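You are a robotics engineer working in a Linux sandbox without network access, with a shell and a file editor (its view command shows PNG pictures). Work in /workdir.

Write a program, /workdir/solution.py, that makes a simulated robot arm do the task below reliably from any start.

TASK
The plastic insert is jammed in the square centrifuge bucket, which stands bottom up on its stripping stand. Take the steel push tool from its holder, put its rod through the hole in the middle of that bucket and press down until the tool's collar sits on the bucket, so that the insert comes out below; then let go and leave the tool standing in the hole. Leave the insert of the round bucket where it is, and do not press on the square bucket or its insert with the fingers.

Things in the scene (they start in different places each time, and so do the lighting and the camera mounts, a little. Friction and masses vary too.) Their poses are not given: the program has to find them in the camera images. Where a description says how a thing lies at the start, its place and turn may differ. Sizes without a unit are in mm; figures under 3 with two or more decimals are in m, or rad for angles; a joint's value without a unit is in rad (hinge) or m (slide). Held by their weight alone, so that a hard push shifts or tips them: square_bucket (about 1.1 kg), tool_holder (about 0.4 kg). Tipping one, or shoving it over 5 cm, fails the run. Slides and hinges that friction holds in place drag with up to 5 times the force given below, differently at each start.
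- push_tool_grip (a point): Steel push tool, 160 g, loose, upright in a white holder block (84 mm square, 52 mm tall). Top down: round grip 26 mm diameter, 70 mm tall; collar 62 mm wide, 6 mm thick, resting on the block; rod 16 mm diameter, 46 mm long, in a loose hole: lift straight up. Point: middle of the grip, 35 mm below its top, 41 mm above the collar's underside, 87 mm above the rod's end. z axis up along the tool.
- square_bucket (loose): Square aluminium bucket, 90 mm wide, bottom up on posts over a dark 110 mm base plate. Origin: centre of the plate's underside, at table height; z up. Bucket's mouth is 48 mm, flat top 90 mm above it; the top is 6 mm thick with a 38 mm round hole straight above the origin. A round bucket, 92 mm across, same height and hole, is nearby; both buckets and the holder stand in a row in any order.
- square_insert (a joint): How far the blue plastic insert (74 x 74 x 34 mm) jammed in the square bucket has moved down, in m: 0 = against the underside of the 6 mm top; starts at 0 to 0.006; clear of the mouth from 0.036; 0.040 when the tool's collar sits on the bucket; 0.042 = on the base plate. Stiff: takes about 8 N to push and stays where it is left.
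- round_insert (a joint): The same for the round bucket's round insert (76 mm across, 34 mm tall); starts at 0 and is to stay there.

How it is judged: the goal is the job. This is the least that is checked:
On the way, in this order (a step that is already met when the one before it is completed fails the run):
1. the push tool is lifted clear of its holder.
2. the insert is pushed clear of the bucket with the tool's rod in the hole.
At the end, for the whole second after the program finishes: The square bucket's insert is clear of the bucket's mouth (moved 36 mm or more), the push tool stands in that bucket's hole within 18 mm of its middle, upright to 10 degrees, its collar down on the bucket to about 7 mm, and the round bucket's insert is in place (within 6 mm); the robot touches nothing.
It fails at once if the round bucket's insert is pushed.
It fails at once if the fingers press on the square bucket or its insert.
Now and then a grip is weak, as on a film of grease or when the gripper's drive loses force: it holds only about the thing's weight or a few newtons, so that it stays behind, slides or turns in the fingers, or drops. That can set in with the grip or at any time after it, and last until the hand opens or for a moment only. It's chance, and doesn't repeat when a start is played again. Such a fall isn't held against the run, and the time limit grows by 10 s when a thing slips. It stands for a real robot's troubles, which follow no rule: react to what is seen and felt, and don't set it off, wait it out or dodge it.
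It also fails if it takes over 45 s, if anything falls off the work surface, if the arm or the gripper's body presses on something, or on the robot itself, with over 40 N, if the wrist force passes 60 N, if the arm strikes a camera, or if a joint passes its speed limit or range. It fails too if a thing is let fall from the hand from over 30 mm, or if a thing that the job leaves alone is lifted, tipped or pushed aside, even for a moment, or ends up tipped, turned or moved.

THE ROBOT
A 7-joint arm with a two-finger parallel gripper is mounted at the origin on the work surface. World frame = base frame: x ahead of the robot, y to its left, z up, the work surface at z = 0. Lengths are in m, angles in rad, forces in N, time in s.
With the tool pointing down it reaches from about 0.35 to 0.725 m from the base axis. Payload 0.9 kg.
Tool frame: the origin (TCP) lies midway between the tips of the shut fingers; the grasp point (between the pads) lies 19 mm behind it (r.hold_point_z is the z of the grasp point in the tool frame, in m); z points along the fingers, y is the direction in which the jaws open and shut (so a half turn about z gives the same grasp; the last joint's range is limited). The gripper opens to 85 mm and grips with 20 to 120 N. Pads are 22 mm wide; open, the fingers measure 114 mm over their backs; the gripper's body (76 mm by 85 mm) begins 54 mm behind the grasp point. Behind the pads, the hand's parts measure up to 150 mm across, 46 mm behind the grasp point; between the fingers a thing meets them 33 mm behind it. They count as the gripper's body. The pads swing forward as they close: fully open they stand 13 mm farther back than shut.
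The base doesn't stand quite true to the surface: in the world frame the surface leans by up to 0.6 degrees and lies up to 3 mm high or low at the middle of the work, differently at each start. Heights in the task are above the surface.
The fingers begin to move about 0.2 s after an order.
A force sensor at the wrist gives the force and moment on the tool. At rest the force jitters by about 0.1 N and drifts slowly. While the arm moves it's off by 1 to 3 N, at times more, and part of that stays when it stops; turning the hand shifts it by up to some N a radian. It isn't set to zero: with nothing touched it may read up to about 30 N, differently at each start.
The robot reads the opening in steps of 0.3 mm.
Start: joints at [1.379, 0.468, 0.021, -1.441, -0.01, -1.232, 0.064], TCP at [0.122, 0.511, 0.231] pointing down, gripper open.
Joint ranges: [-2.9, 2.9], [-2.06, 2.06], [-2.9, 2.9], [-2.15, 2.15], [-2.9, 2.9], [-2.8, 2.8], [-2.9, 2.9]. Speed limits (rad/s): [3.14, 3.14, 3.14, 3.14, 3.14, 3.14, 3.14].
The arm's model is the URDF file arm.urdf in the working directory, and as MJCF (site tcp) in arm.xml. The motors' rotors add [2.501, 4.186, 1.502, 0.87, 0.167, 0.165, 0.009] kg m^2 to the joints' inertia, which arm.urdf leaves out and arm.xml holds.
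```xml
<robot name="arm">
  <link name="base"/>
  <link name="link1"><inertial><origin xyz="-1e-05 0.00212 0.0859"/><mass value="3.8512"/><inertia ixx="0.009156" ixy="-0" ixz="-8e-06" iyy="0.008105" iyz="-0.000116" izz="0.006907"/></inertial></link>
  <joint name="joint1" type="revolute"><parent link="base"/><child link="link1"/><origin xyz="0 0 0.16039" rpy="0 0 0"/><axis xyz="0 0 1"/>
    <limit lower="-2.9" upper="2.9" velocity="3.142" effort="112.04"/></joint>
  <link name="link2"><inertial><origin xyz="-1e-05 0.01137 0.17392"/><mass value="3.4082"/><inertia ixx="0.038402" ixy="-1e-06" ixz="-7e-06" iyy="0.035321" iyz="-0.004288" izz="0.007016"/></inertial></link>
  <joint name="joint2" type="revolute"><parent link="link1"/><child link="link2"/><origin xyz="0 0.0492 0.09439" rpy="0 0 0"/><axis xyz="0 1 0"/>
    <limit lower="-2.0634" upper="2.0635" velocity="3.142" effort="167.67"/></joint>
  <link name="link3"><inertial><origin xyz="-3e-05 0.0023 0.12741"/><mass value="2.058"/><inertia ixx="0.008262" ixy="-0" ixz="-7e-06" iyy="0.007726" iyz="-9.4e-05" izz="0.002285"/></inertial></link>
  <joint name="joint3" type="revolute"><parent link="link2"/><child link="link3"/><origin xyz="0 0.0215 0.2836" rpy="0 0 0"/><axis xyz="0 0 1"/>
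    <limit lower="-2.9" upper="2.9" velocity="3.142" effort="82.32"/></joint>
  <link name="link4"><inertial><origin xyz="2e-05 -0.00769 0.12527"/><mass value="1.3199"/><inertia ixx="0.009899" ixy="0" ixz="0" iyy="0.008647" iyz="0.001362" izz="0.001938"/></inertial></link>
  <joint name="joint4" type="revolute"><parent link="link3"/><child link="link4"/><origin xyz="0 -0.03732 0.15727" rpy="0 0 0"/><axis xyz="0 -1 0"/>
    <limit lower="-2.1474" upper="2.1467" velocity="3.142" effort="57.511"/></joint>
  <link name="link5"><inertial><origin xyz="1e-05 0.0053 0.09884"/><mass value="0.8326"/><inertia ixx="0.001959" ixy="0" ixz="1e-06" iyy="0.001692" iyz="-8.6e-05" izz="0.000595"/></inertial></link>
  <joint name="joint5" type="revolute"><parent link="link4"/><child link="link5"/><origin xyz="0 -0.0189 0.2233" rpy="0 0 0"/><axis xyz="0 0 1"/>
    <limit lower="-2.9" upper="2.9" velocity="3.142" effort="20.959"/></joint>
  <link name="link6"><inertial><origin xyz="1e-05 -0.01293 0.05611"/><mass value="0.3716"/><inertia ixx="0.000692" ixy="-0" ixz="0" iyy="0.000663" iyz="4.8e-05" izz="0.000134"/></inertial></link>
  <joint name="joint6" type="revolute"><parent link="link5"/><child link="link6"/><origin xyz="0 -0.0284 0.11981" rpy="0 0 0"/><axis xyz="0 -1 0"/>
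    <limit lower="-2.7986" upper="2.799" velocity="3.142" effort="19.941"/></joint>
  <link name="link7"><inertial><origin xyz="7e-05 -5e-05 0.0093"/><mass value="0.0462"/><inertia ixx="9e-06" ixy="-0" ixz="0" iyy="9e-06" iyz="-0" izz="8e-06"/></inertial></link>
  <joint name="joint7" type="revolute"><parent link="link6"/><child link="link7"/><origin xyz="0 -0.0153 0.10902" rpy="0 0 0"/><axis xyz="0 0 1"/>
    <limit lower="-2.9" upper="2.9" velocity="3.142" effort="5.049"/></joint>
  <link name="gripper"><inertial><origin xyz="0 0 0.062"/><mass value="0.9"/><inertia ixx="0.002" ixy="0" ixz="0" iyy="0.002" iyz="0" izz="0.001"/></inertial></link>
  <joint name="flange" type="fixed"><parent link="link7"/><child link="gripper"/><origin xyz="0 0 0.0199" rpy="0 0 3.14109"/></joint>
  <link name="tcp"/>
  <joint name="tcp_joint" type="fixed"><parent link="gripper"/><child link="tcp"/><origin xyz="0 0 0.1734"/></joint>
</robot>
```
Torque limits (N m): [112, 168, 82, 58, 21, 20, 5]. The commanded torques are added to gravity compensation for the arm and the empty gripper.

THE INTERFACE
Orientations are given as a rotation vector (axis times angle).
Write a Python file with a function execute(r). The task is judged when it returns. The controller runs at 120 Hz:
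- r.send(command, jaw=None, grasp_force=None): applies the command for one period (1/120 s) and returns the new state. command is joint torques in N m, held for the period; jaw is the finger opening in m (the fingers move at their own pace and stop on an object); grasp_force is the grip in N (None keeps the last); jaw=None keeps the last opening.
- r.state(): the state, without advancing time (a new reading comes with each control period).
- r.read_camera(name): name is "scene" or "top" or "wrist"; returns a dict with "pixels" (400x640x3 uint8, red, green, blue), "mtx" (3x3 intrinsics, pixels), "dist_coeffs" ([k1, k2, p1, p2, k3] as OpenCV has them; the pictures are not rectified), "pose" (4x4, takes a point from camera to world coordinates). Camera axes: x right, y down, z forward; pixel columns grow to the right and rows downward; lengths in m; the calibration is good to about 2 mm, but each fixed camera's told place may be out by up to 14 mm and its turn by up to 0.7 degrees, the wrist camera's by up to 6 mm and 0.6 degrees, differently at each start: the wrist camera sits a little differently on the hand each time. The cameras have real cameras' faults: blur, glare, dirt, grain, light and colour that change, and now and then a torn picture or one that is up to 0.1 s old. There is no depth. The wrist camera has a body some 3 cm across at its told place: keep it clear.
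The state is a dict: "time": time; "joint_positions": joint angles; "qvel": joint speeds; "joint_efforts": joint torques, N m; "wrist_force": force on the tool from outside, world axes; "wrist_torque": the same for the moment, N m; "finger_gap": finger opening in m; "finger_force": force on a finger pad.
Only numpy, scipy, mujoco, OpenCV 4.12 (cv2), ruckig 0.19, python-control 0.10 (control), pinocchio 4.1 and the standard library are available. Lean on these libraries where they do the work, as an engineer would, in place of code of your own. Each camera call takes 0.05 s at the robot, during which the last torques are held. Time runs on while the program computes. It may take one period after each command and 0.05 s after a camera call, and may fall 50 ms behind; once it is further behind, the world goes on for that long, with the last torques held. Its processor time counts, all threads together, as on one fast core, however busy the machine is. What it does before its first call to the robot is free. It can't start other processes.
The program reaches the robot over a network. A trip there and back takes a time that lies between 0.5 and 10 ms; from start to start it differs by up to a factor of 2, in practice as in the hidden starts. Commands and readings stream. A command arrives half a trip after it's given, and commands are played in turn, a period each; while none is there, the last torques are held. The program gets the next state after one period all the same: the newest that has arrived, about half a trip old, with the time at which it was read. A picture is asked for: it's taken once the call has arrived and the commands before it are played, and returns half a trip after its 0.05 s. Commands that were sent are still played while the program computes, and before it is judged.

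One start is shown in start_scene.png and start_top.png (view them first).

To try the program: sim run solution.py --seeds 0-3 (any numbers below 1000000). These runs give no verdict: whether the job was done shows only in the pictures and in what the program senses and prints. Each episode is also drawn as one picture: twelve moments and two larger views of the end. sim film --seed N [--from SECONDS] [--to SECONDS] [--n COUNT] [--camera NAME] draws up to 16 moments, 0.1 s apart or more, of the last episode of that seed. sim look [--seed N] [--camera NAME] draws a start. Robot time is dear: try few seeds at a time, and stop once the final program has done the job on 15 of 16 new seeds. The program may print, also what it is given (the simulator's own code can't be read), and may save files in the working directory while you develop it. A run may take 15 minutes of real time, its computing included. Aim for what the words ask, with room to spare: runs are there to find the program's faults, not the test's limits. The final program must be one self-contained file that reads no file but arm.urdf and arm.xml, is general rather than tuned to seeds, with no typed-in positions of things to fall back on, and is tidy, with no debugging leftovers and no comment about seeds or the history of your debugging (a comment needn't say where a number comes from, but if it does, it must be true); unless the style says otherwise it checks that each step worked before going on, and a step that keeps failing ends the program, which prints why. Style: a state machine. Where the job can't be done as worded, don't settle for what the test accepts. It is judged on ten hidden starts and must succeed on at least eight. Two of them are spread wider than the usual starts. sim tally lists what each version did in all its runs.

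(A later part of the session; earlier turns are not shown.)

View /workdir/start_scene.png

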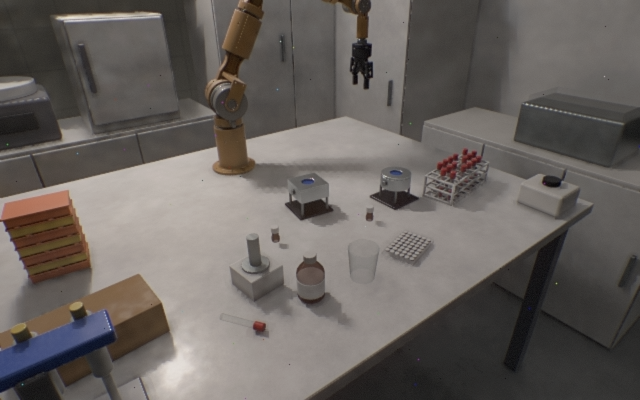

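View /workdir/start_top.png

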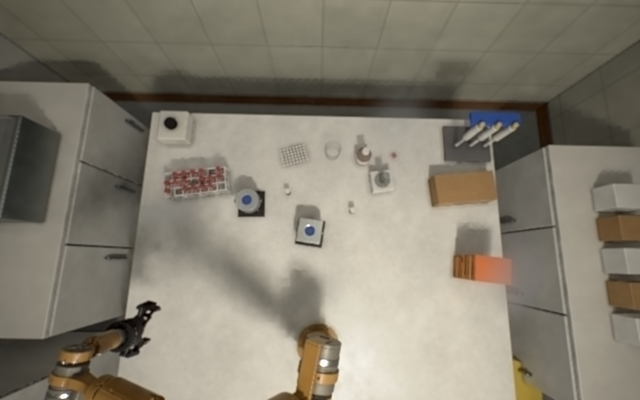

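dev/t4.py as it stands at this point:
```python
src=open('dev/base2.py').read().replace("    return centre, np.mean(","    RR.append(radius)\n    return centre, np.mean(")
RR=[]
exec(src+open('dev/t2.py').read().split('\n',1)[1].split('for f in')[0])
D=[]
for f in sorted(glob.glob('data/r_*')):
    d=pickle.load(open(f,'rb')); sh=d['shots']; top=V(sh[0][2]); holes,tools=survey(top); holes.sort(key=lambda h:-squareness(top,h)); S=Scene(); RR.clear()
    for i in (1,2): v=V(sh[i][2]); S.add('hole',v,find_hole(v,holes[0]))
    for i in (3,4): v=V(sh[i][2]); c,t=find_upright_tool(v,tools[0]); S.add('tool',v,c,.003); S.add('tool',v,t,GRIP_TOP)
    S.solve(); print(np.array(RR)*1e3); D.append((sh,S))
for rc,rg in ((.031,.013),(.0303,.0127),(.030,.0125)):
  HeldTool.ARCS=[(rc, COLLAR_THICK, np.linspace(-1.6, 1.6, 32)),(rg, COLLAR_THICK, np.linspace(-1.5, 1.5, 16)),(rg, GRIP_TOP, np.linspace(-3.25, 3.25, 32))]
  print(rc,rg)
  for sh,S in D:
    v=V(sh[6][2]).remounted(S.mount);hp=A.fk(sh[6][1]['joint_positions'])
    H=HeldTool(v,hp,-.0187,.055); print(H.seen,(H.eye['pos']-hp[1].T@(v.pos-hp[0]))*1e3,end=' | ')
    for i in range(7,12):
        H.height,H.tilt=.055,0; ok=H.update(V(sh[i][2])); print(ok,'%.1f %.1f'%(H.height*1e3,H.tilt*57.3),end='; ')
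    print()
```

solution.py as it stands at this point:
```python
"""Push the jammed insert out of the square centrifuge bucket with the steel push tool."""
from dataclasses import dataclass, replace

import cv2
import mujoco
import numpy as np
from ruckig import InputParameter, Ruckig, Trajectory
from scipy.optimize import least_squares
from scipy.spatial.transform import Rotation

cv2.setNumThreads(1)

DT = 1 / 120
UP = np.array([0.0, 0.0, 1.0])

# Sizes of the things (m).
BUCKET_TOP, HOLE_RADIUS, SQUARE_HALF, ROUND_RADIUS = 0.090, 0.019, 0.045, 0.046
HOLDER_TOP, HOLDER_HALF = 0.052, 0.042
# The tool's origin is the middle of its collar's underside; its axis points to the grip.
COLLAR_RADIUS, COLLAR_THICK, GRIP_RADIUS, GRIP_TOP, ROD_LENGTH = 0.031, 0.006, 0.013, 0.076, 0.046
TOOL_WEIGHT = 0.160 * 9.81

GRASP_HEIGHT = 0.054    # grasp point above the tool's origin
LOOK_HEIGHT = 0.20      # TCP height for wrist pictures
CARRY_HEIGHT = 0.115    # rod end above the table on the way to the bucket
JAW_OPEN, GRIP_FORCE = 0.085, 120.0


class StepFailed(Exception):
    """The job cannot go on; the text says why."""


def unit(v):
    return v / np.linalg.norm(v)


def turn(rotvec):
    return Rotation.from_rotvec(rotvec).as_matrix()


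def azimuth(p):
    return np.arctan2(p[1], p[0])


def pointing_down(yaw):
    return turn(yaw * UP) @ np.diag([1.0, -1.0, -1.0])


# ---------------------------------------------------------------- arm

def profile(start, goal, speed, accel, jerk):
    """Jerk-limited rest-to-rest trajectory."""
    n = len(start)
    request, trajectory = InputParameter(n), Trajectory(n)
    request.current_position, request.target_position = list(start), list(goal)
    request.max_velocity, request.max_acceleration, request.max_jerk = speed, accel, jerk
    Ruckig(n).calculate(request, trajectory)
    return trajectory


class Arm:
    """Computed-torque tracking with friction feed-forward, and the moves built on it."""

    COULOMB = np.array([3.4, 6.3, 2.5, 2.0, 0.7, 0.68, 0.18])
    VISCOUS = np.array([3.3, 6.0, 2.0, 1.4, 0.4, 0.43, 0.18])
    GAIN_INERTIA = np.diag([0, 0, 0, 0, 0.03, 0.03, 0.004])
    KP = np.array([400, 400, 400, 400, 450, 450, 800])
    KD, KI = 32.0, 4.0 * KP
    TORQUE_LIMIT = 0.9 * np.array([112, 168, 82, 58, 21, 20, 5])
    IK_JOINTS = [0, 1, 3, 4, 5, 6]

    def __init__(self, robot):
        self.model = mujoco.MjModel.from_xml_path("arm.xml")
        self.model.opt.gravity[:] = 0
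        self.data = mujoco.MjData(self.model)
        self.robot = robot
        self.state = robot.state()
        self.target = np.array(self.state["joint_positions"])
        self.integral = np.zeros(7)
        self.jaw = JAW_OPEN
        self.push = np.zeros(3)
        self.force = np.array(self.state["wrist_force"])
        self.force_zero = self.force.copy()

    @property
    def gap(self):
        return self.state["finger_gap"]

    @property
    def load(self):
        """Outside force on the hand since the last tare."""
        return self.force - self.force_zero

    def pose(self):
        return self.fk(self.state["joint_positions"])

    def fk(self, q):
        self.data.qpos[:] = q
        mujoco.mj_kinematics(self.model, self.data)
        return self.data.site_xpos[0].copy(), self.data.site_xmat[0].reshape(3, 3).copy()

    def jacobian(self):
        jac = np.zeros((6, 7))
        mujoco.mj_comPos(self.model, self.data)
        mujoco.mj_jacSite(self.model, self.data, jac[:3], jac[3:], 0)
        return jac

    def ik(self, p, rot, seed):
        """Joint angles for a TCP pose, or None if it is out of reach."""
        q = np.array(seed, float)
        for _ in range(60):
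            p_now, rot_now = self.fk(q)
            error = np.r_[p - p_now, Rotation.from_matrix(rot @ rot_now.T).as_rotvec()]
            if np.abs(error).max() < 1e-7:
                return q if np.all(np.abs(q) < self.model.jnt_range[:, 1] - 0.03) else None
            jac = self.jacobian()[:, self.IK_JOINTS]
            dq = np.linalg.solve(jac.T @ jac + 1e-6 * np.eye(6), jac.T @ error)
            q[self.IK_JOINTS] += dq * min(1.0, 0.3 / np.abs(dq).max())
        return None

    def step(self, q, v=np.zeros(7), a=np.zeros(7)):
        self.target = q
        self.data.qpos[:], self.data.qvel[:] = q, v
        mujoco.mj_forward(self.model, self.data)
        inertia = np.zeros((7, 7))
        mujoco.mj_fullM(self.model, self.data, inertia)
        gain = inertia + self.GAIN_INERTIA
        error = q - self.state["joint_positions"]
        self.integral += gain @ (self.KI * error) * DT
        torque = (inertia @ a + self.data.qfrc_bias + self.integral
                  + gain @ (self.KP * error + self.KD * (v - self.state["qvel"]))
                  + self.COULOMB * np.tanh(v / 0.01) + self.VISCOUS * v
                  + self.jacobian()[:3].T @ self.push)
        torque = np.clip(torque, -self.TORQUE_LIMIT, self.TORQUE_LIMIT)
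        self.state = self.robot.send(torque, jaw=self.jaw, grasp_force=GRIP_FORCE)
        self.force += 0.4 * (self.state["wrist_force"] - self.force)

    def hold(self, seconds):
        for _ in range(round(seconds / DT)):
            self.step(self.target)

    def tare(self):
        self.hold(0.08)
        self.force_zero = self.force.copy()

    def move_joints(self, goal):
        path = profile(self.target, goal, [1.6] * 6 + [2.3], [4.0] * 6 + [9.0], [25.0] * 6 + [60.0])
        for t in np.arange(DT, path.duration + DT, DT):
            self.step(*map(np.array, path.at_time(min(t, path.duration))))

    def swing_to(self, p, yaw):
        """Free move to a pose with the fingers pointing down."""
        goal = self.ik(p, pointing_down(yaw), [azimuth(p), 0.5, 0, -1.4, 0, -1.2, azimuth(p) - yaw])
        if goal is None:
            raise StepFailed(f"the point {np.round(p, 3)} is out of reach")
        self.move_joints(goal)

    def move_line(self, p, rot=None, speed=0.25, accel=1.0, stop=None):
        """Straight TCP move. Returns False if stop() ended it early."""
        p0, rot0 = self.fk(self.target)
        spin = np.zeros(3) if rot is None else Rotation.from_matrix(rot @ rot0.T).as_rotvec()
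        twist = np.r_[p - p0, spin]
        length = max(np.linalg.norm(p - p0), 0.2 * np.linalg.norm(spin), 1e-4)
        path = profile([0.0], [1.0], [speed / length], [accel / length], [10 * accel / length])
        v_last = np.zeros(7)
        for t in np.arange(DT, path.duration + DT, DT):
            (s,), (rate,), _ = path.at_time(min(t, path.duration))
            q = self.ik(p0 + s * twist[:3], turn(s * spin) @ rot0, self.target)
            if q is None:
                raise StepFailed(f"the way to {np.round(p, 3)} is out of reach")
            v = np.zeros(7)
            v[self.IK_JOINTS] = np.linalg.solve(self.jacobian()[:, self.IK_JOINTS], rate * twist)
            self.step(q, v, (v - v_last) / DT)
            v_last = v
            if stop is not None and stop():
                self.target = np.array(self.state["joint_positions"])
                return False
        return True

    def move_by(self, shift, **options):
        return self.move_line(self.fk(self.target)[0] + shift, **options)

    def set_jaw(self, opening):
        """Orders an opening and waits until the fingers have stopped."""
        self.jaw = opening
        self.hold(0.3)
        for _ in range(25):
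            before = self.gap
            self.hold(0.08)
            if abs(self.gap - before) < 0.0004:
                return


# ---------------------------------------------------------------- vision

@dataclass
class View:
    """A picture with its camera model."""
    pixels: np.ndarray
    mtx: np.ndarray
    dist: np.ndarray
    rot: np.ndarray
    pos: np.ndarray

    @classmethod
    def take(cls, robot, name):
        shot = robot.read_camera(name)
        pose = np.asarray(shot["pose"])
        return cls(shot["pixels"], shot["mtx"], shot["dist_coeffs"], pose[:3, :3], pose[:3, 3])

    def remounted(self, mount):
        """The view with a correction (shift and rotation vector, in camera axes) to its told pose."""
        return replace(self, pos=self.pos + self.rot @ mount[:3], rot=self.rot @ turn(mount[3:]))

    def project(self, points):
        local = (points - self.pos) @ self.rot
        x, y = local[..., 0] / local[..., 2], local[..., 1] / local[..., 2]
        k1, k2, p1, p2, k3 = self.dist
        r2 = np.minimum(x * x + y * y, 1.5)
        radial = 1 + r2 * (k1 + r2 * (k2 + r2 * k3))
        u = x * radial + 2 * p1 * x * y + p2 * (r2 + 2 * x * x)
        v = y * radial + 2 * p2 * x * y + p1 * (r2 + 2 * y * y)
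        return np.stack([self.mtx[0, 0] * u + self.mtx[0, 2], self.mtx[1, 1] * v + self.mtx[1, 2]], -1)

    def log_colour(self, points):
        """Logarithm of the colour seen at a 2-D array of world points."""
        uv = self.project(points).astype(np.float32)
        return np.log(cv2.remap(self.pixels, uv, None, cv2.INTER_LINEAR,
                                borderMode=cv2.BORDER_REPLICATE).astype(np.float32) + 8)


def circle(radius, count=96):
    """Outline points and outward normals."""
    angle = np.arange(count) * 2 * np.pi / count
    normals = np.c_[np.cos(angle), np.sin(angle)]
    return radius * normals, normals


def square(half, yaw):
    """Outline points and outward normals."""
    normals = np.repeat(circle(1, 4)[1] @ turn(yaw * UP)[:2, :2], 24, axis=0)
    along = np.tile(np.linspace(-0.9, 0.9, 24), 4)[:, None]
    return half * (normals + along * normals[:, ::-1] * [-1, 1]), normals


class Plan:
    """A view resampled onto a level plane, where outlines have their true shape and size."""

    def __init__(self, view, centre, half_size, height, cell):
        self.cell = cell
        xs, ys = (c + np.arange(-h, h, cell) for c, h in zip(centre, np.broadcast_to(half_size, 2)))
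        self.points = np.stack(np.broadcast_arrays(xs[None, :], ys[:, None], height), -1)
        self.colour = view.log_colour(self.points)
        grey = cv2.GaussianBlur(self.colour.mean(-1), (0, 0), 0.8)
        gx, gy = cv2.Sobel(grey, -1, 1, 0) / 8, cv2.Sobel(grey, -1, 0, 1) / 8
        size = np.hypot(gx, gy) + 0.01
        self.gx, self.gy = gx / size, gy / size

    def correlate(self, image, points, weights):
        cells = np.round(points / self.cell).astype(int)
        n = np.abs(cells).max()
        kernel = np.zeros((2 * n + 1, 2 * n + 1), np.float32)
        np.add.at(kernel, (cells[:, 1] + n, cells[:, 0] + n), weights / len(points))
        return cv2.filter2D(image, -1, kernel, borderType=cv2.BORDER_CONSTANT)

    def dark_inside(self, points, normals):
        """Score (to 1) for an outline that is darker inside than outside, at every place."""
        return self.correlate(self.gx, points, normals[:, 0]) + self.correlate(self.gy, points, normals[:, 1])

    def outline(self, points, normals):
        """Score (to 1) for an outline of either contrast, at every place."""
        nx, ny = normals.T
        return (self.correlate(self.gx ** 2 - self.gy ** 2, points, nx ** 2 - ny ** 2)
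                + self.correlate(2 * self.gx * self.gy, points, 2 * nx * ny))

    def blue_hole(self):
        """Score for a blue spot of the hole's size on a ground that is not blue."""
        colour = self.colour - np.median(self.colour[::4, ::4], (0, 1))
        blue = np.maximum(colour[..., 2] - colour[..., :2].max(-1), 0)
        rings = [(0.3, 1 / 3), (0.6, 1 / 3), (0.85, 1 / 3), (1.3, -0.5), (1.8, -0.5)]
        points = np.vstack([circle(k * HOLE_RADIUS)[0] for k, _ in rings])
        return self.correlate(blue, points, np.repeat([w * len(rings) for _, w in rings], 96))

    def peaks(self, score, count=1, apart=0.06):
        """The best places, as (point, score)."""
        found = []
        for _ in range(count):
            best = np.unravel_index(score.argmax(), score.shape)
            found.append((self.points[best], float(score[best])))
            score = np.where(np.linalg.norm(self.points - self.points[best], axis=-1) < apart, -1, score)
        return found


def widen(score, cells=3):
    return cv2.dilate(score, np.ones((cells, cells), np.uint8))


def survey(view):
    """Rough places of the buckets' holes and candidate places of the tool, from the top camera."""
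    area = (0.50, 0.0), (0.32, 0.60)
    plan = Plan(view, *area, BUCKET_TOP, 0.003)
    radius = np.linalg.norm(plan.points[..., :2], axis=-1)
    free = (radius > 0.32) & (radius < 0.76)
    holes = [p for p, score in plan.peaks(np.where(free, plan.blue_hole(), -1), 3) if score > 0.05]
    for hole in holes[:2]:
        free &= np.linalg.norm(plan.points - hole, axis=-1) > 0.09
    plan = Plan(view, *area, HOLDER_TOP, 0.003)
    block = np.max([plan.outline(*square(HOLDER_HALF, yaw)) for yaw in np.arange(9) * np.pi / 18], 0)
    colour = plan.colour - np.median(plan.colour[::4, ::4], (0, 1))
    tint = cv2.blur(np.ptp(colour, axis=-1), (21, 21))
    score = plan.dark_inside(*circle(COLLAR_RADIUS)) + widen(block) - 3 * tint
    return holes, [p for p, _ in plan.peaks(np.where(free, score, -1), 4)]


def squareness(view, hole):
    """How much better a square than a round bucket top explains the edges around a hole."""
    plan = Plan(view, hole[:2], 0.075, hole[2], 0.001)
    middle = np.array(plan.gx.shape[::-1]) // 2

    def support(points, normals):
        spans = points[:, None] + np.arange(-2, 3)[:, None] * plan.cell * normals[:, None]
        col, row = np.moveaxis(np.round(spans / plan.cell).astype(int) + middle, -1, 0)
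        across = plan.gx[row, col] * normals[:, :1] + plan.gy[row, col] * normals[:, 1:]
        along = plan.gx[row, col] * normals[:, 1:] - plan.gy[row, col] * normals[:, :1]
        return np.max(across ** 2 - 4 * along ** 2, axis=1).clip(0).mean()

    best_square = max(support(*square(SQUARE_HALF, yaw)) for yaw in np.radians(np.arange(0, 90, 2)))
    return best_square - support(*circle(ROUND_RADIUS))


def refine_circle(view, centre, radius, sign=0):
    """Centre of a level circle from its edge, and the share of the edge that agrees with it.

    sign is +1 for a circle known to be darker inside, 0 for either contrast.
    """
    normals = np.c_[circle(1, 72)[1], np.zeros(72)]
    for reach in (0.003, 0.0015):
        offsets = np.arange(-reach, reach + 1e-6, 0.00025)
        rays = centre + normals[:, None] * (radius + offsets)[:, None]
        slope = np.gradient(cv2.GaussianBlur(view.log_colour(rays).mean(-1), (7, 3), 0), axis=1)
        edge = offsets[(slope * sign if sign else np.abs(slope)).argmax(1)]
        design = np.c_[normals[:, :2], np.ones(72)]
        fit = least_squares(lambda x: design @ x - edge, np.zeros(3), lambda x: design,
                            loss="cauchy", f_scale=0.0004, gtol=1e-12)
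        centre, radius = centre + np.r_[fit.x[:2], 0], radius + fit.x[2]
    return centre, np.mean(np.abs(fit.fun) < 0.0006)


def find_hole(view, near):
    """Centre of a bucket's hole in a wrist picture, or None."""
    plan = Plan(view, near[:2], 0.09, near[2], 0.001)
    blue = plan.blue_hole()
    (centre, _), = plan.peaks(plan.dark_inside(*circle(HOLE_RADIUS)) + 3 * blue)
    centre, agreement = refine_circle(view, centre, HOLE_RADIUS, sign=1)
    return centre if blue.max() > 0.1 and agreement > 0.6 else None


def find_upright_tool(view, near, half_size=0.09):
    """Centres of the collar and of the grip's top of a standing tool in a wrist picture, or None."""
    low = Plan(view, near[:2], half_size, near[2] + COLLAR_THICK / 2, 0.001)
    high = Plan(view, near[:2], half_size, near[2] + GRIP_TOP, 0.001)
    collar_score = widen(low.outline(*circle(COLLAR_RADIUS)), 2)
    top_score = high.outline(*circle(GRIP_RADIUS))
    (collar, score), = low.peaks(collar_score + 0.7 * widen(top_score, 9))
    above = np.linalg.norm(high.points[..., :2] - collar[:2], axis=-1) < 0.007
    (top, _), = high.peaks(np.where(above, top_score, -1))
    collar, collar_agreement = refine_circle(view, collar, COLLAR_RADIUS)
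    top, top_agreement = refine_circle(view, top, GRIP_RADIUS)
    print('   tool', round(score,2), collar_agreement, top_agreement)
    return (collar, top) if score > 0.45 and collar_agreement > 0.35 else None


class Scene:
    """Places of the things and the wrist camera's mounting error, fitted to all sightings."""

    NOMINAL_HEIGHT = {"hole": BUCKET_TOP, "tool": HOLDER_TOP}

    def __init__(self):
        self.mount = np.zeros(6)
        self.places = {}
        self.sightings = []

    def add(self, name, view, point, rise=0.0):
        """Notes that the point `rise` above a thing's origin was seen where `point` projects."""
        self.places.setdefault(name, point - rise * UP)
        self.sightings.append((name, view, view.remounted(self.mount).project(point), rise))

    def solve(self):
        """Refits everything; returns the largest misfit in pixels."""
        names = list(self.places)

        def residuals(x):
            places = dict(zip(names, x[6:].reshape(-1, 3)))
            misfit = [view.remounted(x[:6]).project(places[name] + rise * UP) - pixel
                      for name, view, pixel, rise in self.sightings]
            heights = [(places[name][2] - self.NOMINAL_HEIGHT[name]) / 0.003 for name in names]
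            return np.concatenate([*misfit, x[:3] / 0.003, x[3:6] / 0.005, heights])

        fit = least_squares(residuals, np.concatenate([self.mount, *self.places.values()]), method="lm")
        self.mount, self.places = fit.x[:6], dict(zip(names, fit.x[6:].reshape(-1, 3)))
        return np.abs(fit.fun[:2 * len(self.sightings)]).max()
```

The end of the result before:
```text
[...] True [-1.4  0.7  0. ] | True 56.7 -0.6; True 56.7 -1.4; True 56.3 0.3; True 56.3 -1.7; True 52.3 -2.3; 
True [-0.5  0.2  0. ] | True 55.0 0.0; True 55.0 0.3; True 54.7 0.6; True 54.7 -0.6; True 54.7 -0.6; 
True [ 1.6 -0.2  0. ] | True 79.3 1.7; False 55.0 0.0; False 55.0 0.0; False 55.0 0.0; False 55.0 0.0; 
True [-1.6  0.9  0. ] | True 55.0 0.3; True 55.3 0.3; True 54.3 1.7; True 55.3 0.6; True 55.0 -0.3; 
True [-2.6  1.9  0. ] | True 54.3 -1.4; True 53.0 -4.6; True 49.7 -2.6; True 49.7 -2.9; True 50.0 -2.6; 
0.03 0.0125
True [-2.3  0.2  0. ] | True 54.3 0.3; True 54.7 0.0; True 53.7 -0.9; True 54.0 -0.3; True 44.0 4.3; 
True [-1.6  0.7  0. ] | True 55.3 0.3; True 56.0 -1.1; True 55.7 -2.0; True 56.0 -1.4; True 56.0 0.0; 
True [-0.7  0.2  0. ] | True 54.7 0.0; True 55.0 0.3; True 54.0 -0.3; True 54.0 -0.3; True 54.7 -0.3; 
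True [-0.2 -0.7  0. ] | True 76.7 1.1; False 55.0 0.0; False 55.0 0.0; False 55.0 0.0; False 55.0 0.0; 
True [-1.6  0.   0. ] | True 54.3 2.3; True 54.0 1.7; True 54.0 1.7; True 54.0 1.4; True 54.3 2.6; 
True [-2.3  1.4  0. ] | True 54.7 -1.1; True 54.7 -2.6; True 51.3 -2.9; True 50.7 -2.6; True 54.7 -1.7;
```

```bash
cd /workdir; python - <<'E'
s=open('dev/base2.py').read()
s=s[:s.index('class HeldTool')]+'''def grid_search(score, centre, spread, step):
    """Maximises score(rows of parameters) on a coarse and then a fine grid. Returns (parameters, score)."""
    best, step = np.array(centre), np.array(step)
    for _ in range(2):
        axes = [b + d * np.arange(-round(s / d), round(s / d) + 1) for b, s, d in zip(best, spread, step)]
        params = np.stack(np.meshgrid(*axes), -1).reshape(-1, len(axes))
        scores = score(params)
        best, spread, step = params[scores.argmax()], step, step / 3
    return best, scores.max()


class Edges:
    """Scores space curves by how well the edges in a view follow them."""

    def __init__(self, view):
        self.view = view
        grey = np.log(cv2.cvtColor(view.pixels, cv2.COLOR_RGB2GRAY) + np.float32(OFF))
        grey = cv2.GaussianBlur(grey, (0, 0), BLUR)
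        gx, gy = cv2.Sobel(grey, -1, 1, 0) / 8, cv2.Sobel(grey, -1, 0, 1) / 8
        size = cv2.magnitude(gx, gy) + EPS
        self.field = cv2.merge([gx / size, gy / size])

    def score(self, curves):
        """One score (to 1) for each row of points."""
        uv = self.view.project(curves).astype(np.float32)
        tx, ty = np.moveaxis(uv[:, 2:] - uv[:, :-2], -1, 0)
        ex, ey = np.moveaxis(cv2.remap(self.field, uv[:, 1:-1], None, cv2.INTER_LINEAR), -1, 0)
        return (((ex * ty - ey * tx) ** 2 - (ex * tx + ey * ty) ** 2) / (tx ** 2 + ty ** 2 + 1e-9)).mean(1)


class HeldTool:
    """Tracks the tool between the pads, which leave it free to slide and to tilt about the hand's y axis.

    height is that of the grasp point above the tool's origin, along the tool.
    """

    # Radius, height on the tool and half angle (about the side facing the camera) of its visible rims.
    RIMS = [(COLLAR_RADIUS, COLLAR_THICK, 1.7), (GRIP_RADIUS, COLLAR_THICK, 1.6), (GRIP_RADIUS, GRIP_TOP, 3.2)]

    def __init__(self, view, hand_pose, grasp_z, height):
        """Learns where the rims appear from a view of the tool just gripped, upright at a known height."""
        p, rot = hand_pose
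        self.eye = dict(pos=rot.T @ (view.pos - p), rot=rot.T @ view.rot)
        self.grasp_z, self.height, self.tilt = grasp_z, height, 0.0
        edges = Edges(replace(view, **self.eye))
        self.rims = [self.learn_rim(edges, *rim) for rim in self.RIMS]

    def learn_rim(self, edges, radius, rise, half_angle):
        angle = np.linspace(-half_angle, half_angle, 40)

        def rim(params):
            x, y, r = params.T[..., None]
            return np.stack(np.broadcast_arrays(x + r * np.cos(angle), y + r * np.sin(angle), rise), -1)

        best, _ = grid_search(lambda params: edges.score(self.in_hand(rim(params), self.height, self.tilt)),
                              [0, 0, 0.97 * radius], [0.004, 0.004, 0.03 * radius], [0.0005, 0.0005, 0.015 * radius])
        return rim(best)

    def in_hand(self, points, height, tilt):
        """Hand coordinates of points given in the tool's own."""
        x, y, z = points[..., 0], points[..., 1], points[..., 2] - height
        return np.stack(np.broadcast_arrays(x * np.cos(tilt) - z * np.sin(tilt), y,
                                            self.grasp_z - x * np.sin(tilt) - z * np.cos(tilt)), -1)

    def origin(self, hand_pose):
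        p, rot = hand_pose
        return p + rot @ self.in_hand(np.zeros(3), self.height, self.tilt)

    def hand_pose(self, origin, yaw):
        """The hand pose that holds the tool upright with its origin at a given place."""
        rot = pointing_down(yaw) @ turn([0, -self.tilt, 0])
        return origin - rot @ self.in_hand(np.zeros(3), self.height, self.tilt), rot

    def update(self, view, slide=0.04, swing=0.5):
        """Measures height and tilt anew, near the last values. Returns False if the tool is not seen."""
        edges = Edges(replace(view, **self.eye))

        def score(params):
            return np.mean([edges.score(self.in_hand(rim, params[:, :1], params[:, 1:])) for rim in self.rims], 0)

        best, quality = grid_search(score, [self.height, self.tilt], [slide, swing], [0.001, 0.015])
        self.quality = quality
        if quality > 0.1:
            self.height, self.tilt = best
        return quality > 0.1
'''
open('dev/base2.py','w').write(s)
t=open('dev/t4.py').read().split('for rc,rg')[0]+'''
for OFF,BLUR,EPS in ((8,1.3,.008),(20,.9,.012),(20,.9,.025),(30,1.1,.015)):
  print(OFF,BLUR,EPS)
  for sh,S in D:
    v=V(sh[6][2]).remounted(S.mount);hp=A.fk(sh[6][1]['joint_positions'])
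    t=time.time();H=HeldTool(v,hp,-.0187,.055); print('%.2f'%(time.time()-t),end=' | ')
    for i in range(7,12):
        H.height,H.tilt=.055,0; ok=H.update(V(sh[i][2])); print('%.2f %.1f %.1f'%(H.quality,H.height*1e3,H.tilt*57.3),end=';  ')
    print()
'''
open('dev/t4.py','w').write(t)
E
python dev/t4.py
```

```text
[18.7 18.5 30.2 11.8 30.5 12. ]
[19.  19.  30.8 12.4 32.2 12.3]
[19.  18.8 31.  12.5 31.1 12.3]
[19.8 19.7 31.1 12.8 30.8 12.5]
[19.2 19.2 31.4 12.7 31.5 12.7]
[19.  19.1 30.7 12.5 30.8 12.5]
8 1.3 0.008
0.03 | 0.58 55.0 0.0;  0.53 55.0 0.0;  0.54 55.3 0.0;  0.53 55.3 0.0;  0.65 55.3 0.0;  
0.03 | 0.71 55.3 -0.6;  0.64 55.0 -0.6;  0.74 55.3 -0.6;  0.73 55.3 -0.6;  0.78 55.3 0.0;  
0.02 | 0.74 55.0 0.0;  0.73 55.0 -0.3;  0.61 54.3 -0.6;  0.60 54.3 -0.6;  0.57 54.0 -2.9;  
0.03 | 0.70 80.0 0.3;  0.22 95.3 -1.7;  0.25 91.0 12.6;  0.21 67.0 19.2;  0.29 44.0 18.0;  
0.02 | 0.70 55.3 0.0;  0.69 55.0 0.0;  0.70 55.0 0.0;  0.68 54.7 0.0;  0.70 55.0 0.6;  
0.02 | 0.56 55.0 0.0;  0.55 54.0 -2.0;  0.55 54.0 -1.7;  0.51 53.7 -1.7;  0.56 55.7 1.7;  
20 0.9 0.012
0.03 | 0.53 55.0 0.0;  0.49 55.3 0.3;  0.47 55.3 0.0;  0.45 55.3 0.0;  0.61 55.3 0.0;  
0.03 | 0.69 55.3 -0.3;  0.65 55.3 -0.3;  0.71 55.0 -0.3;  0.70 55.0 -0.3;  0.74 55.3 0.0;  
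0.03 | 0.70 55.3 0.0;  0.68 55.3 0.0;  0.60 55.0 -0.3;  0.59 55.0 -0.3;  0.54 55.0 -0.3;  
0.02 | 0.64 80.3 0.0;  0.24 91.7 -0.3;  0.24 81.7 16.9;  0.22 67.0 20.1;  0.24 41.0 25.5;  
0.02 | 0.66 55.0 0.0;  0.66 55.0 -0.3;  0.70 55.0 0.0;  0.67 55.0 0.0;  0.67 55.0 0.0;  
0.02 | 0.53 55.0 0.0;  0.47 55.0 0.0;  0.48 55.3 0.9;  0.50 55.3 0.9;  0.48 55.3 1.1;  
20 0.9 0.025
0.02 | 0.43 55.0 0.0;  0.40 55.0 0.0;  0.38 55.0 0.0;  0.37 55.0 -0.3;  0.49 55.3 0.0;  
0.03 | 0.57 55.0 -0.3;  0.53 55.3 -0.3;  0.59 55.0 -0.3;  0.58 55.0 -0.3;  0.62 55.3 0.0;  
0.02 | 0.58 55.3 0.0;  0.58 55.3 0.0;  0.49 55.0 -0.3;  0.48 55.0 -0.3;  0.44 55.0 -0.3;  
0.03 | 0.52 80.3 0.0;  0.19 91.3 0.0;  0.18 91.3 12.6;  0.19 67.0 20.1;  0.22 39.7 29.2;  
0.03 | 0.53 55.0 0.0;  0.54 55.0 -0.3;  0.57 55.0 0.0;  0.54 55.0 0.0;  0.55 55.0 0.0;  
0.03 | 0.42 55.0 0.0;  0.40 55.0 -0.3;  0.39 55.3 0.9;  0.41 55.3 1.1;  0.37 55.3 1.1;  
30 1.1 0.015
0.02 | 0.48 55.3 0.0;  0.44 55.3 0.0;  0.43 55.3 0.0;  0.42 55.3 -0.3;  0.55 55.3 0.0;  
0.02 | 0.62 55.3 -0.3;  0.57 55.3 -0.3;  0.65 55.0 -0.3;  0.64 55.0 -0.3;  0.68 55.3 0.0;  
0.02 | 0.64 55.0 0.0;  0.63 55.0 0.0;  0.53 55.0 -0.3;  0.51 54.7 -0.3;  0.47 54.7 0.0;  
0.02 | 0.59 80.0 0.3;  0.20 91.7 -0.6;  0.21 91.0 12.6;  0.17 67.0 18.9;  0.24 47.0 14.3;  
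0.02 | 0.59 55.0 0.0;  0.59 55.0 -0.3;  0.63 55.0 0.0;  0.60 55.0 0.0;  0.61 55.0 0.3;  
0.03 | 0.46 55.0 0.0;  0.42 55.0 0.0;  0.44 54.7 -0.6;  0.45 55.7 1.7;  0.40 54.0 -2.6;
```

```bash
cd /workdir; python - <<'E'
s=open('dev/base2.py').read()
s=s.replace("np.float32(OFF)","np.float32(20)").replace("(0, 0), BLUR)","(0, 0), 0.9)").replace("+ EPS","+ 0.012")
s=s.replace("""        self.quality = quality
        if quality > 0.1:
            self.height, self.tilt = best
        return quality > 0.1
""","""        if quality < 0.3:
            return False
        self.height, self.tilt = best
        return True
""")
s=s.replace('''    def add(self, name, view, point, rise=0.0):''','''    def forget(self, name):
        self.places.pop(name, None)
        self.sightings = [s for s in self.sightings if s[0] != name]

    def add(self, name, view, point, rise=0.0):''')
s=s.replace('''point - rise * UP)
        self.sightings.append((name, view, view.remounted(self.mount).project(point), rise))''','''point - rise * UP)
        self.sightings.append((name, view, view.remounted(self.mount).project(point), rise))''')
s+='''

# ---------------------------------------------------------------- the job

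class State(Enum):
    SURVEY = auto()
    FIND_BUCKET = auto()
    FIND_TOOL = auto()
    GRASP = auto()
    LIFT = auto()
    PUT_BACK = auto()
    CARRY = auto()
    ALIGN = auto()
    PRESS = auto()
    REGRIP = auto()
    LOST = auto()
    RELEASE = auto()
    INSPECT = auto()
    DONE = auto()


class Job:
    """The state machine. Each state is a method that acts, checks the result and returns the next state."""

    TWIST = 2.1     # turn of the hand between two looks at a thing, which exposes the camera's mounting error

    def __init__(self, robot):
        self.arm = Arm(robot)
        self.grasp_z = robot.hold_point_z
        self.home = self.arm.target.copy()
        self.scene = Scene()
        self.hole_candidates, self.tool_candidates = [], []
        self.hole = None        # centre of the square bucket's hole, level with its top
        self.rest = None        # the tool's origin where it stood when last gripped
        self.held = None
        self.drags = []         # forces felt while the insert moved
        self.trouble = ""

    def run(self):
        state, visits = State.SURVEY, Counter()
        while state is not State.DONE:
            visits[state] += 1
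            if visits[state] > MAX_VISITS:
                raise StepFailed(f"{state.name} keeps failing: {self.trouble}")
            state = getattr(self, state.name.lower())()

    def retry(self, state, trouble):
        self.trouble = trouble
        print(f"{self.arm.time:5.1f} s: {trouble} -> {state.name}")
        return state

    # ------------------------------------------------------------ sensing

    def look(self):
        """A wrist picture taken at rest, posed as told."""
        self.arm.hold(0.15)
        return self.arm.picture("wrist")

    def look_for(self, finder, near):
        """Tries a finder on up to three pictures. Returns (view as told, finding or None)."""
        for _ in range(3):
            view = self.look()
            found = finder(view.remounted(self.scene.mount), near)
            if found is not None:
                break
        return view, found

    def hover(self, place, twist=0.0):
        radius = np.hypot(*place[:2])
        xy = place[:2] * np.clip(radius, 0.39, 0.69) / radius
        self.arm.swing_to(np.r_[xy, LOOK_HEIGHT], azimuth(place) + twist)

    def hand_empty(self):
        return self.arm.gap < 1.4 * GRIP_RADIUS

    def grip_weak(self):
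        return self.arm.state["finger_force"] < GRIP_FORCE / 3

    def see_held(self):
        """Updates the tool's pose in the hand. False if it is not there."""
        return any(not self.hand_empty() and self.held.update(self.look()) for _ in range(2))

    def collar_gap(self):
        """Height of the collar over the bucket's top."""
        return self.held.origin(self.arm.pose())[2] - self.hole[2]

    # ------------------------------------------------------------ shared moves

    def grasp_place(self, origin):
        return origin + (GRASP_HEIGHT + self.grasp_z) * UP

    def close_on(self, origin):
        """Grips the tool standing at `origin` and learns how it looks in the hand."""
        self.arm.tare()
        self.arm.set_jaw(0.0)
        if abs(self.arm.gap - 2 * GRIP_RADIUS) > 0.006:
            return False
        view = self.look().remounted(self.scene.mount)
        pose = self.arm.pose()
        self.held = HeldTool(view, pose, self.grasp_z, pose[0][2] - self.grasp_z - origin[2])
        self.rest = self.held.origin(pose)
        return True

    def back_off(self):
        """Opens the hand and raises it clear of the tool."""
        self.arm.set_jaw(JAW_OPEN)
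        self.arm.move_by(max(LOOK_HEIGHT - self.arm.pose()[0][2], 0.0) * UP)

    def move_tool(self, origin, **options):
        return self.arm.move_line(*self.held.hand_pose(origin, azimuth(origin)), **options)

    # ------------------------------------------------------------ states

    def survey(self):
        self.arm.move_joints(self.home)
        view = self.arm.picture("top")
        holes, self.tool_candidates = survey(view)
        if not holes:
            return self.retry(State.SURVEY, "no bucket in the top picture")
        self.hole_candidates = sorted(holes, key=lambda hole: -squareness(view, hole))
        return State.FIND_BUCKET if self.hole is None else State.FIND_TOOL

    def find_bucket(self):
        if not self.hole_candidates:
            return self.retry(State.SURVEY, "the square bucket was not found")
        near = self.hole_candidates.pop(0)
        self.scene = Scene()
        for twist in (0.0, self.TWIST):
            self.hover(near, twist)
            view, hole = self.look_for(find_square_hole, near)
            if hole is None:
                return self.retry(State.FIND_BUCKET, f"no square bucket near {np.round(near[:2], 2)}")
            self.scene.add("hole", view, hole)
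        self.scene.solve()
        self.hole = self.scene.places["hole"]
        return State.FIND_TOOL

    def find_tool(self):
        if not self.tool_candidates:
            return self.retry(State.SURVEY, "the tool was not found")
        near = self.tool_candidates.pop(0)
        self.scene.forget("tool")
        for twist in (self.TWIST, 0.0) if self.rest is None else (0.0,):
            self.hover(near, twist)
            view, found = self.look_for(find_upright_tool, near)
            if found is None:
                next_state = State.FIND_TOOL if self.rest is None else State.LOST
                return self.retry(next_state, f"no standing tool near {np.round(near[:2], 2)}")
            self.scene.add("tool", view, found[0], COLLAR_THICK / 2)
            self.scene.add("tool", view, found[1], GRIP_TOP)
        misfit = self.scene.solve()
        self.tool_candidates = [near]
        if misfit > 8:
            return self.retry(State.FIND_TOOL, f"the sightings disagree by {misfit:.0f} pixels")
        self.hole = self.scene.places["hole"]
        self.tool_candidates = [self.scene.places["tool"]]
        return State.GRASP

    def grasp(self):
        arm, tool = self.arm, self.scene.places["tool"]
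        arm.move_line(self.grasp_place(tool) + 0.07 * UP, pointing_down(azimuth(tool)))
        arm.tare()
        if not arm.move_line(self.grasp_place(tool), speed=0.15, stop=lambda: arm.load[2] > 10):
            self.back_off()
            return self.retry(State.FIND_TOOL, "the hand met something on its way to the grip")
        if not self.close_on(tool):
            self.back_off()
            return self.retry(State.FIND_TOOL, "the fingers did not close on the grip")
        return State.LIFT

    def lift(self):
        """Checks the grip with the rod still in the holder, and again at carrying height."""
        height = self.held.height
        for z in (self.rest[2] + 0.025, CARRY_HEIGHT + ROD_LENGTH):
            if self.grip_weak() or not self.move_tool(np.r_[self.rest[:2], z], stop=self.grip_weak):
                return self.retry(State.PUT_BACK, "the grip lost its force")
            if not self.see_held() or abs(self.held.height - height) > SLIP:
                return self.retry(State.PUT_BACK, "the tool slid in the fingers")
        return State.CARRY

    def put_back(self):
        """Lowers the tool into its holder, to grip it afresh."""
        arm = self.arm
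        if not self.hand_empty():
            self.move_tool(self.rest, speed=0.15, stop=lambda: arm.load[2] > 8 or self.hand_empty())
            if self.see_held() and self.held.origin(arm.pose())[2] > self.rest[2] + 0.025:
                return self.retry(State.LIFT, "the rod did not go back into the holder")
        self.back_off()
        return State.FIND_TOOL

    def carry(self):
        self.move_tool(np.r_[self.hole[:2], CARRY_HEIGHT + ROD_LENGTH], speed=0.35, stop=self.hand_empty)
        if not self.see_held():
            return self.retry(State.LOST, "the tool left the hand on the way")
        return State.ALIGN

    def align(self):
        """Holds the tool upright with its rod just over the hole."""
        self.move_tool(self.hole + (ROD_LENGTH + 0.006) * UP, speed=0.15)
        before = self.held.tilt
        if not self.see_held():
            return self.retry(State.LOST, "the tool left the hand over the bucket")
        if abs(self.held.tilt - before) > 0.04:
            return self.retry(State.ALIGN, "the tool turned in the fingers")
        self.arm.tare()
        return State.PRESS

    def press(self):
        """Presses until the collar lands, feeling the force and watching the tool in the fingers."""
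        arm, held = self.arm, self.held
        next_picture, longest, ending = arm.time, held.height, None

        def watch():
            nonlocal next_picture, longest, ending
            force, gap = arm.load[2], self.collar_gap()
            depth = ROD_LENGTH - gap
            arm.push += (-0.9 * max(force, 0.0) * UP - arm.push) * DT / 0.15
            if depth < 0.002:
                limit = 8.0
            elif gap < 0.006 and self.drags:
                limit = min(PRESS_LIMIT, max(self.drags) + SEAT_FORCE)
            else:
                limit = PRESS_LIMIT
            if force > limit:
                ending = "stopped"
            elif self.hand_empty() or (depth > 0.015 and self.grip_weak()):
                ending = "slipped"
            elif gap > 0.006 and arm.time > next_picture:
                held.update(arm.picture("wrist"), slide=0.015, swing=0.06)
                next_picture, longest = arm.time + 0.15, max(longest, held.height)
                if held.height < longest - SLIP:
                    ending = "slipped"
                elif depth > 0.015:
                    self.drags.append(force)
            return ending is not None

        self.move_tool(self.hole - 0.006 * UP, speed=PRESS_SPEED, stop=watch)
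        arm.relax()
        if not self.see_held():
            return self.retry(State.LOST, "the tool left the hand during the press")
        gap = self.collar_gap()
        if ending == "stopped" and gap < 0.004:
            return State.RELEASE
        if gap > ROD_LENGTH - 0.003:
            return self.retry(State.ALIGN, "the rod did not enter the hole")
        if ending == "stopped" and held.height > longest - SLIP:
            return self.retry(State.PRESS, f"the insert does not yield to {PRESS_LIMIT:.0f} N")
        return self.retry(State.REGRIP, "the tool slid in the fingers during the press")

    def regrip(self):
        """Lets the tool stand on the insert for a moment and grips it afresh."""
        arm, held = self.arm, self.held
        p, rot = arm.pose()
        origin = p + rot @ held.in_hand(-ROD_LENGTH * UP, held.height, held.tilt) + ROD_LENGTH * UP
        self.move_tool(origin, speed=0.05)
        arm.set_jaw(JAW_LOOSE)
        arm.move_line(self.grasp_place(origin), pointing_down(azimuth(origin)), speed=0.1)
        if not self.close_on(origin):
            return self.retry(State.LOST, "the fingers did not close on the grip again")
        return State.PRESS

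    def lost(self):
        self.back_off()
        raise StepFailed(self.trouble)

    def release(self):
        self.back_off()
        if self.arm.gap < JAW_LOOSE:
            return self.retry(State.RELEASE, "the fingers did not open")
        return State.INSPECT

    def inspect(self):
        _, found = self.look_for(find_upright_tool, self.hole)
        if found is None:
            return self.retry(State.INSPECT, "the tool is not seen standing on the bucket")
        offset = np.linalg.norm(found[0][:2] - self.hole[:2])
        if offset > HOLE_RADIUS * 0.7:
            return self.retry(State.INSPECT, f"the tool is seen {offset * 1000:.0f} mm off the hole")
        print(f"{self.arm.time:5.1f} s: done, the tool stands {offset * 1000:.1f} mm from the hole's middle")
        return State.DONE


def execute(r):
    job = Job(r)
    try:
        job.run()
    except StepFailed as failure:
        print(f"{job.arm.time:5.1f} s: giving up: {failure}")
    job.arm.relax()
    job.arm.hold(0.05)
    r.send(np.zeros(7))
'''
s=s.replace("from dataclasses","from collections import Counter\nfrom dataclasses")
s=s.replace('''def find_hole(view, near):
    """Centre of a bucket's hole in a wrist picture, or None."""''','''def find_square_hole(view, near):
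    """Centre of a bucket's hole in a wrist picture; None unless the bucket is clearly square."""''')
s=s.replace("return centre if blue.max() > 0.1 and agreement > 0.6 else None","return centre if blue.max() > 0.1 and agreement > 0.6 and squareness(view, centre) > 0.1 else None")
s=s.replace("def unit(v):\n    return v / np.linalg.norm(v)\n\n\n","")
open('solution.py','w').write(s)
E
cat >> dev/rec.py <<'E'

_rel = Job.release
def _release(self):
    print('   [dev] gap %.1f mm, drag %.1f, height %.1f tilt %.1f' % (self.collar_gap()*1e3, np.median(self.drags), self.held.height*1e3, self.held.tilt*57.3))
    return _rel(self)
Job.release = _release
E
mkdir -p old; mv data/r_* old/; cat solution.py dev/rec.py > dev/try.py; sim run dev/try.py --seeds 9-16 | grep -v drawn
```

```text
seed 9: stopped at 45.00 s: out of time (45.0 s, 0.17 s of it while the program computed)
  peaks (forces smoothed over 0.04 s; joint_speed as a share of its limit): {'wrist_N': 20.49, 'joint_speed': 0.71}
  printed:
    data/r_1799218423939.pkl
seed 10: stopped at 36.87 s: the program stopped with an error, or used up its computing time (36.87 s, 0.32 s of it while the program computed)
  peaks (forces smoothed over 0.04 s; joint_speed as a share of its limit): {'wrist_N': 21.58, 'joint_speed': 0.71}
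  printed:
    Traceback (most recent call last):
      File "/workdir/dev/try.py", line 827, in execute
        try: _execute(P())
             ~~~~~~~~^^^^^
      File "/workdir/dev/try.py", line 814, in execute
        r.send(np.zeros(7))
        ~~~~~~^^^^^^^^^^^^^
      File "/workdir/dev/try.py", line 823, in send
        st = r.send(c, **k); log.append(np.r_[st['time'], st['joint_positions'], st['wrist_force'], st['wrist_torque'], st['finger_gap'], st['finger_force'], k['jaw']]); return st
                                                                                                                                                              ~^^^^^^^
    KeyError: 'jaw'
       [dev] gap -0.6 mm, drag 11.5, height 56.2 tilt -0.9
     36.8 s: done, the tool stands 4.6 mm from the hole's middle
    data/r_1799218422371.pkl
seed 11: stopped at 31.62 s: the program stopped with an error, or used up its computing time (31.62 s, 0.23 s of it while the program computed)
  peaks (forces smoothed over 0.04 s; joint_speed as a share of its limit): {'wrist_N': 18.76, 'joint_speed': 0.71}
  printed:
    Traceback (most recent call last):
      File "/workdir/dev/try.py", line 827, in execute
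        try: _execute(P())
             ~~~~~~~~^^^^^
      File "/workdir/dev/try.py", line 814, in execute
        r.send(np.zeros(7))
        ~~~~~~^^^^^^^^^^^^^
      File "/workdir/dev/try.py", line 823, in send
        st = r.send(c, **k); log.append(np.r_[st['time'], st['joint_positions'], st['wrist_force'], st['wrist_torque'], st['finger_gap'], st['finger_force'], k['jaw']]); return st
                                                                                                                                                              ~^^^^^^^
    KeyError: 'jaw'
       [dev] gap -0.5 mm, drag 8.3, height 55.3 tilt 1.7
     31.6 s: done, the tool stands 4.5 mm from the hole's middle
    data/r_1799218415287.pkl
seed 12: stopped at 45.00 s: out of time (45.0 s, 0.23 s of it while the program computed)
  peaks (forces smoothed over 0.04 s; joint_speed as a share of its limit): {'wrist_N': 20.85, 'joint_speed': 0.71}
  printed:
       [dev] gap 2.6 mm, drag 11.0, height 54.0 tilt -1.7
    data/r_1799218428039.pkl
seed 13: stopped at 36.54 s: the program stopped with an error, or used up its computing time (36.54 s, 0.25 s of it while the program computed)
  peaks (forces smoothed over 0.04 s; joint_speed as a share of its limit): {'wrist_N': 23.0, 'joint_speed': 0.71}
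  printed:
    Traceback (most recent call last):
      File "/workdir/dev/try.py", line 827, in execute
        try: _execute(P())
             ~~~~~~~~^^^^^
      File "/workdir/dev/try.py", line 814, in execute
        r.send(np.zeros(7))
        ~~~~~~^^^^^^^^^^^^^
      File "/workdir/dev/try.py", line 823, in send
        st = r.send(c, **k); log.append(np.r_[st['time'], st['joint_positions'], st['wrist_force'], st['wrist_torque'], st['finger_gap'], st['finger_force'], k['jaw']]); return st
                                                                                                                                                              ~^^^^^^^
    KeyError: 'jaw'
       [dev] gap 2.5 mm, drag 11.4, height 53.5 tilt -0.0
     36.5 s: done, the tool stands 4.1 mm from the hole's middle
    data/r_1799218461332.pkl
seed 14: stopped at 45.00 s: out of time (45.0 s, 0.12 s of it while the program computed)
  peaks (forces smoothed over 0.04 s; joint_speed as a share of its limit): {'wrist_N': 14.9, 'joint_speed': 0.71}
  printed:
    data/r_1799218471738.pkl
seed 15: stopped at 19.61 s: the program stopped with an error, or used up its computing time (19.61 s, 0.25 s of it while the program computed)
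  peaks (forces smoothed over 0.04 s; joint_speed as a share of its limit): {'wrist_N': 21.47, 'joint_speed': 0.7}
  printed:
    Traceback (most recent call last):
      File "/workdir/dev/try.py", line 827, in execute
        try: _execute(P())
             ~~~~~~~~^^^^^
      File "/workdir/dev/try.py", line 814, in execute
        r.send(np.zeros(7))
        ~~~~~~^^^^^^^^^^^^^
      File "/workdir/dev/try.py", line 823, in send
        st = r.send(c, **k); log.append(np.r_[st['time'], st['joint_positions'], st['wrist_force'], st['wrist_torque'], st['finger_gap'], st['finger_force'], k['jaw']]); return st
                                                                                                                                                              ~^^^^^^^
    KeyError: 'jaw'
       [dev] gap 1.7 mm, drag 11.1, height 54.7 tilt -2.3
     19.6 s: done, the tool stands 0.9 mm from the hole's middle
    data/r_1799218453754.pkl
seed 16: stopped at 45.00 s: out of time (45.0 s, 0.17 s of it while the program computed)
  peaks (forces smoothed over 0.04 s; joint_speed as a share of its limit): {'wrist_N': 11.88, 'joint_speed': 0.71}
  printed:
    data/r_1799218479682.pkl
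8 run
```

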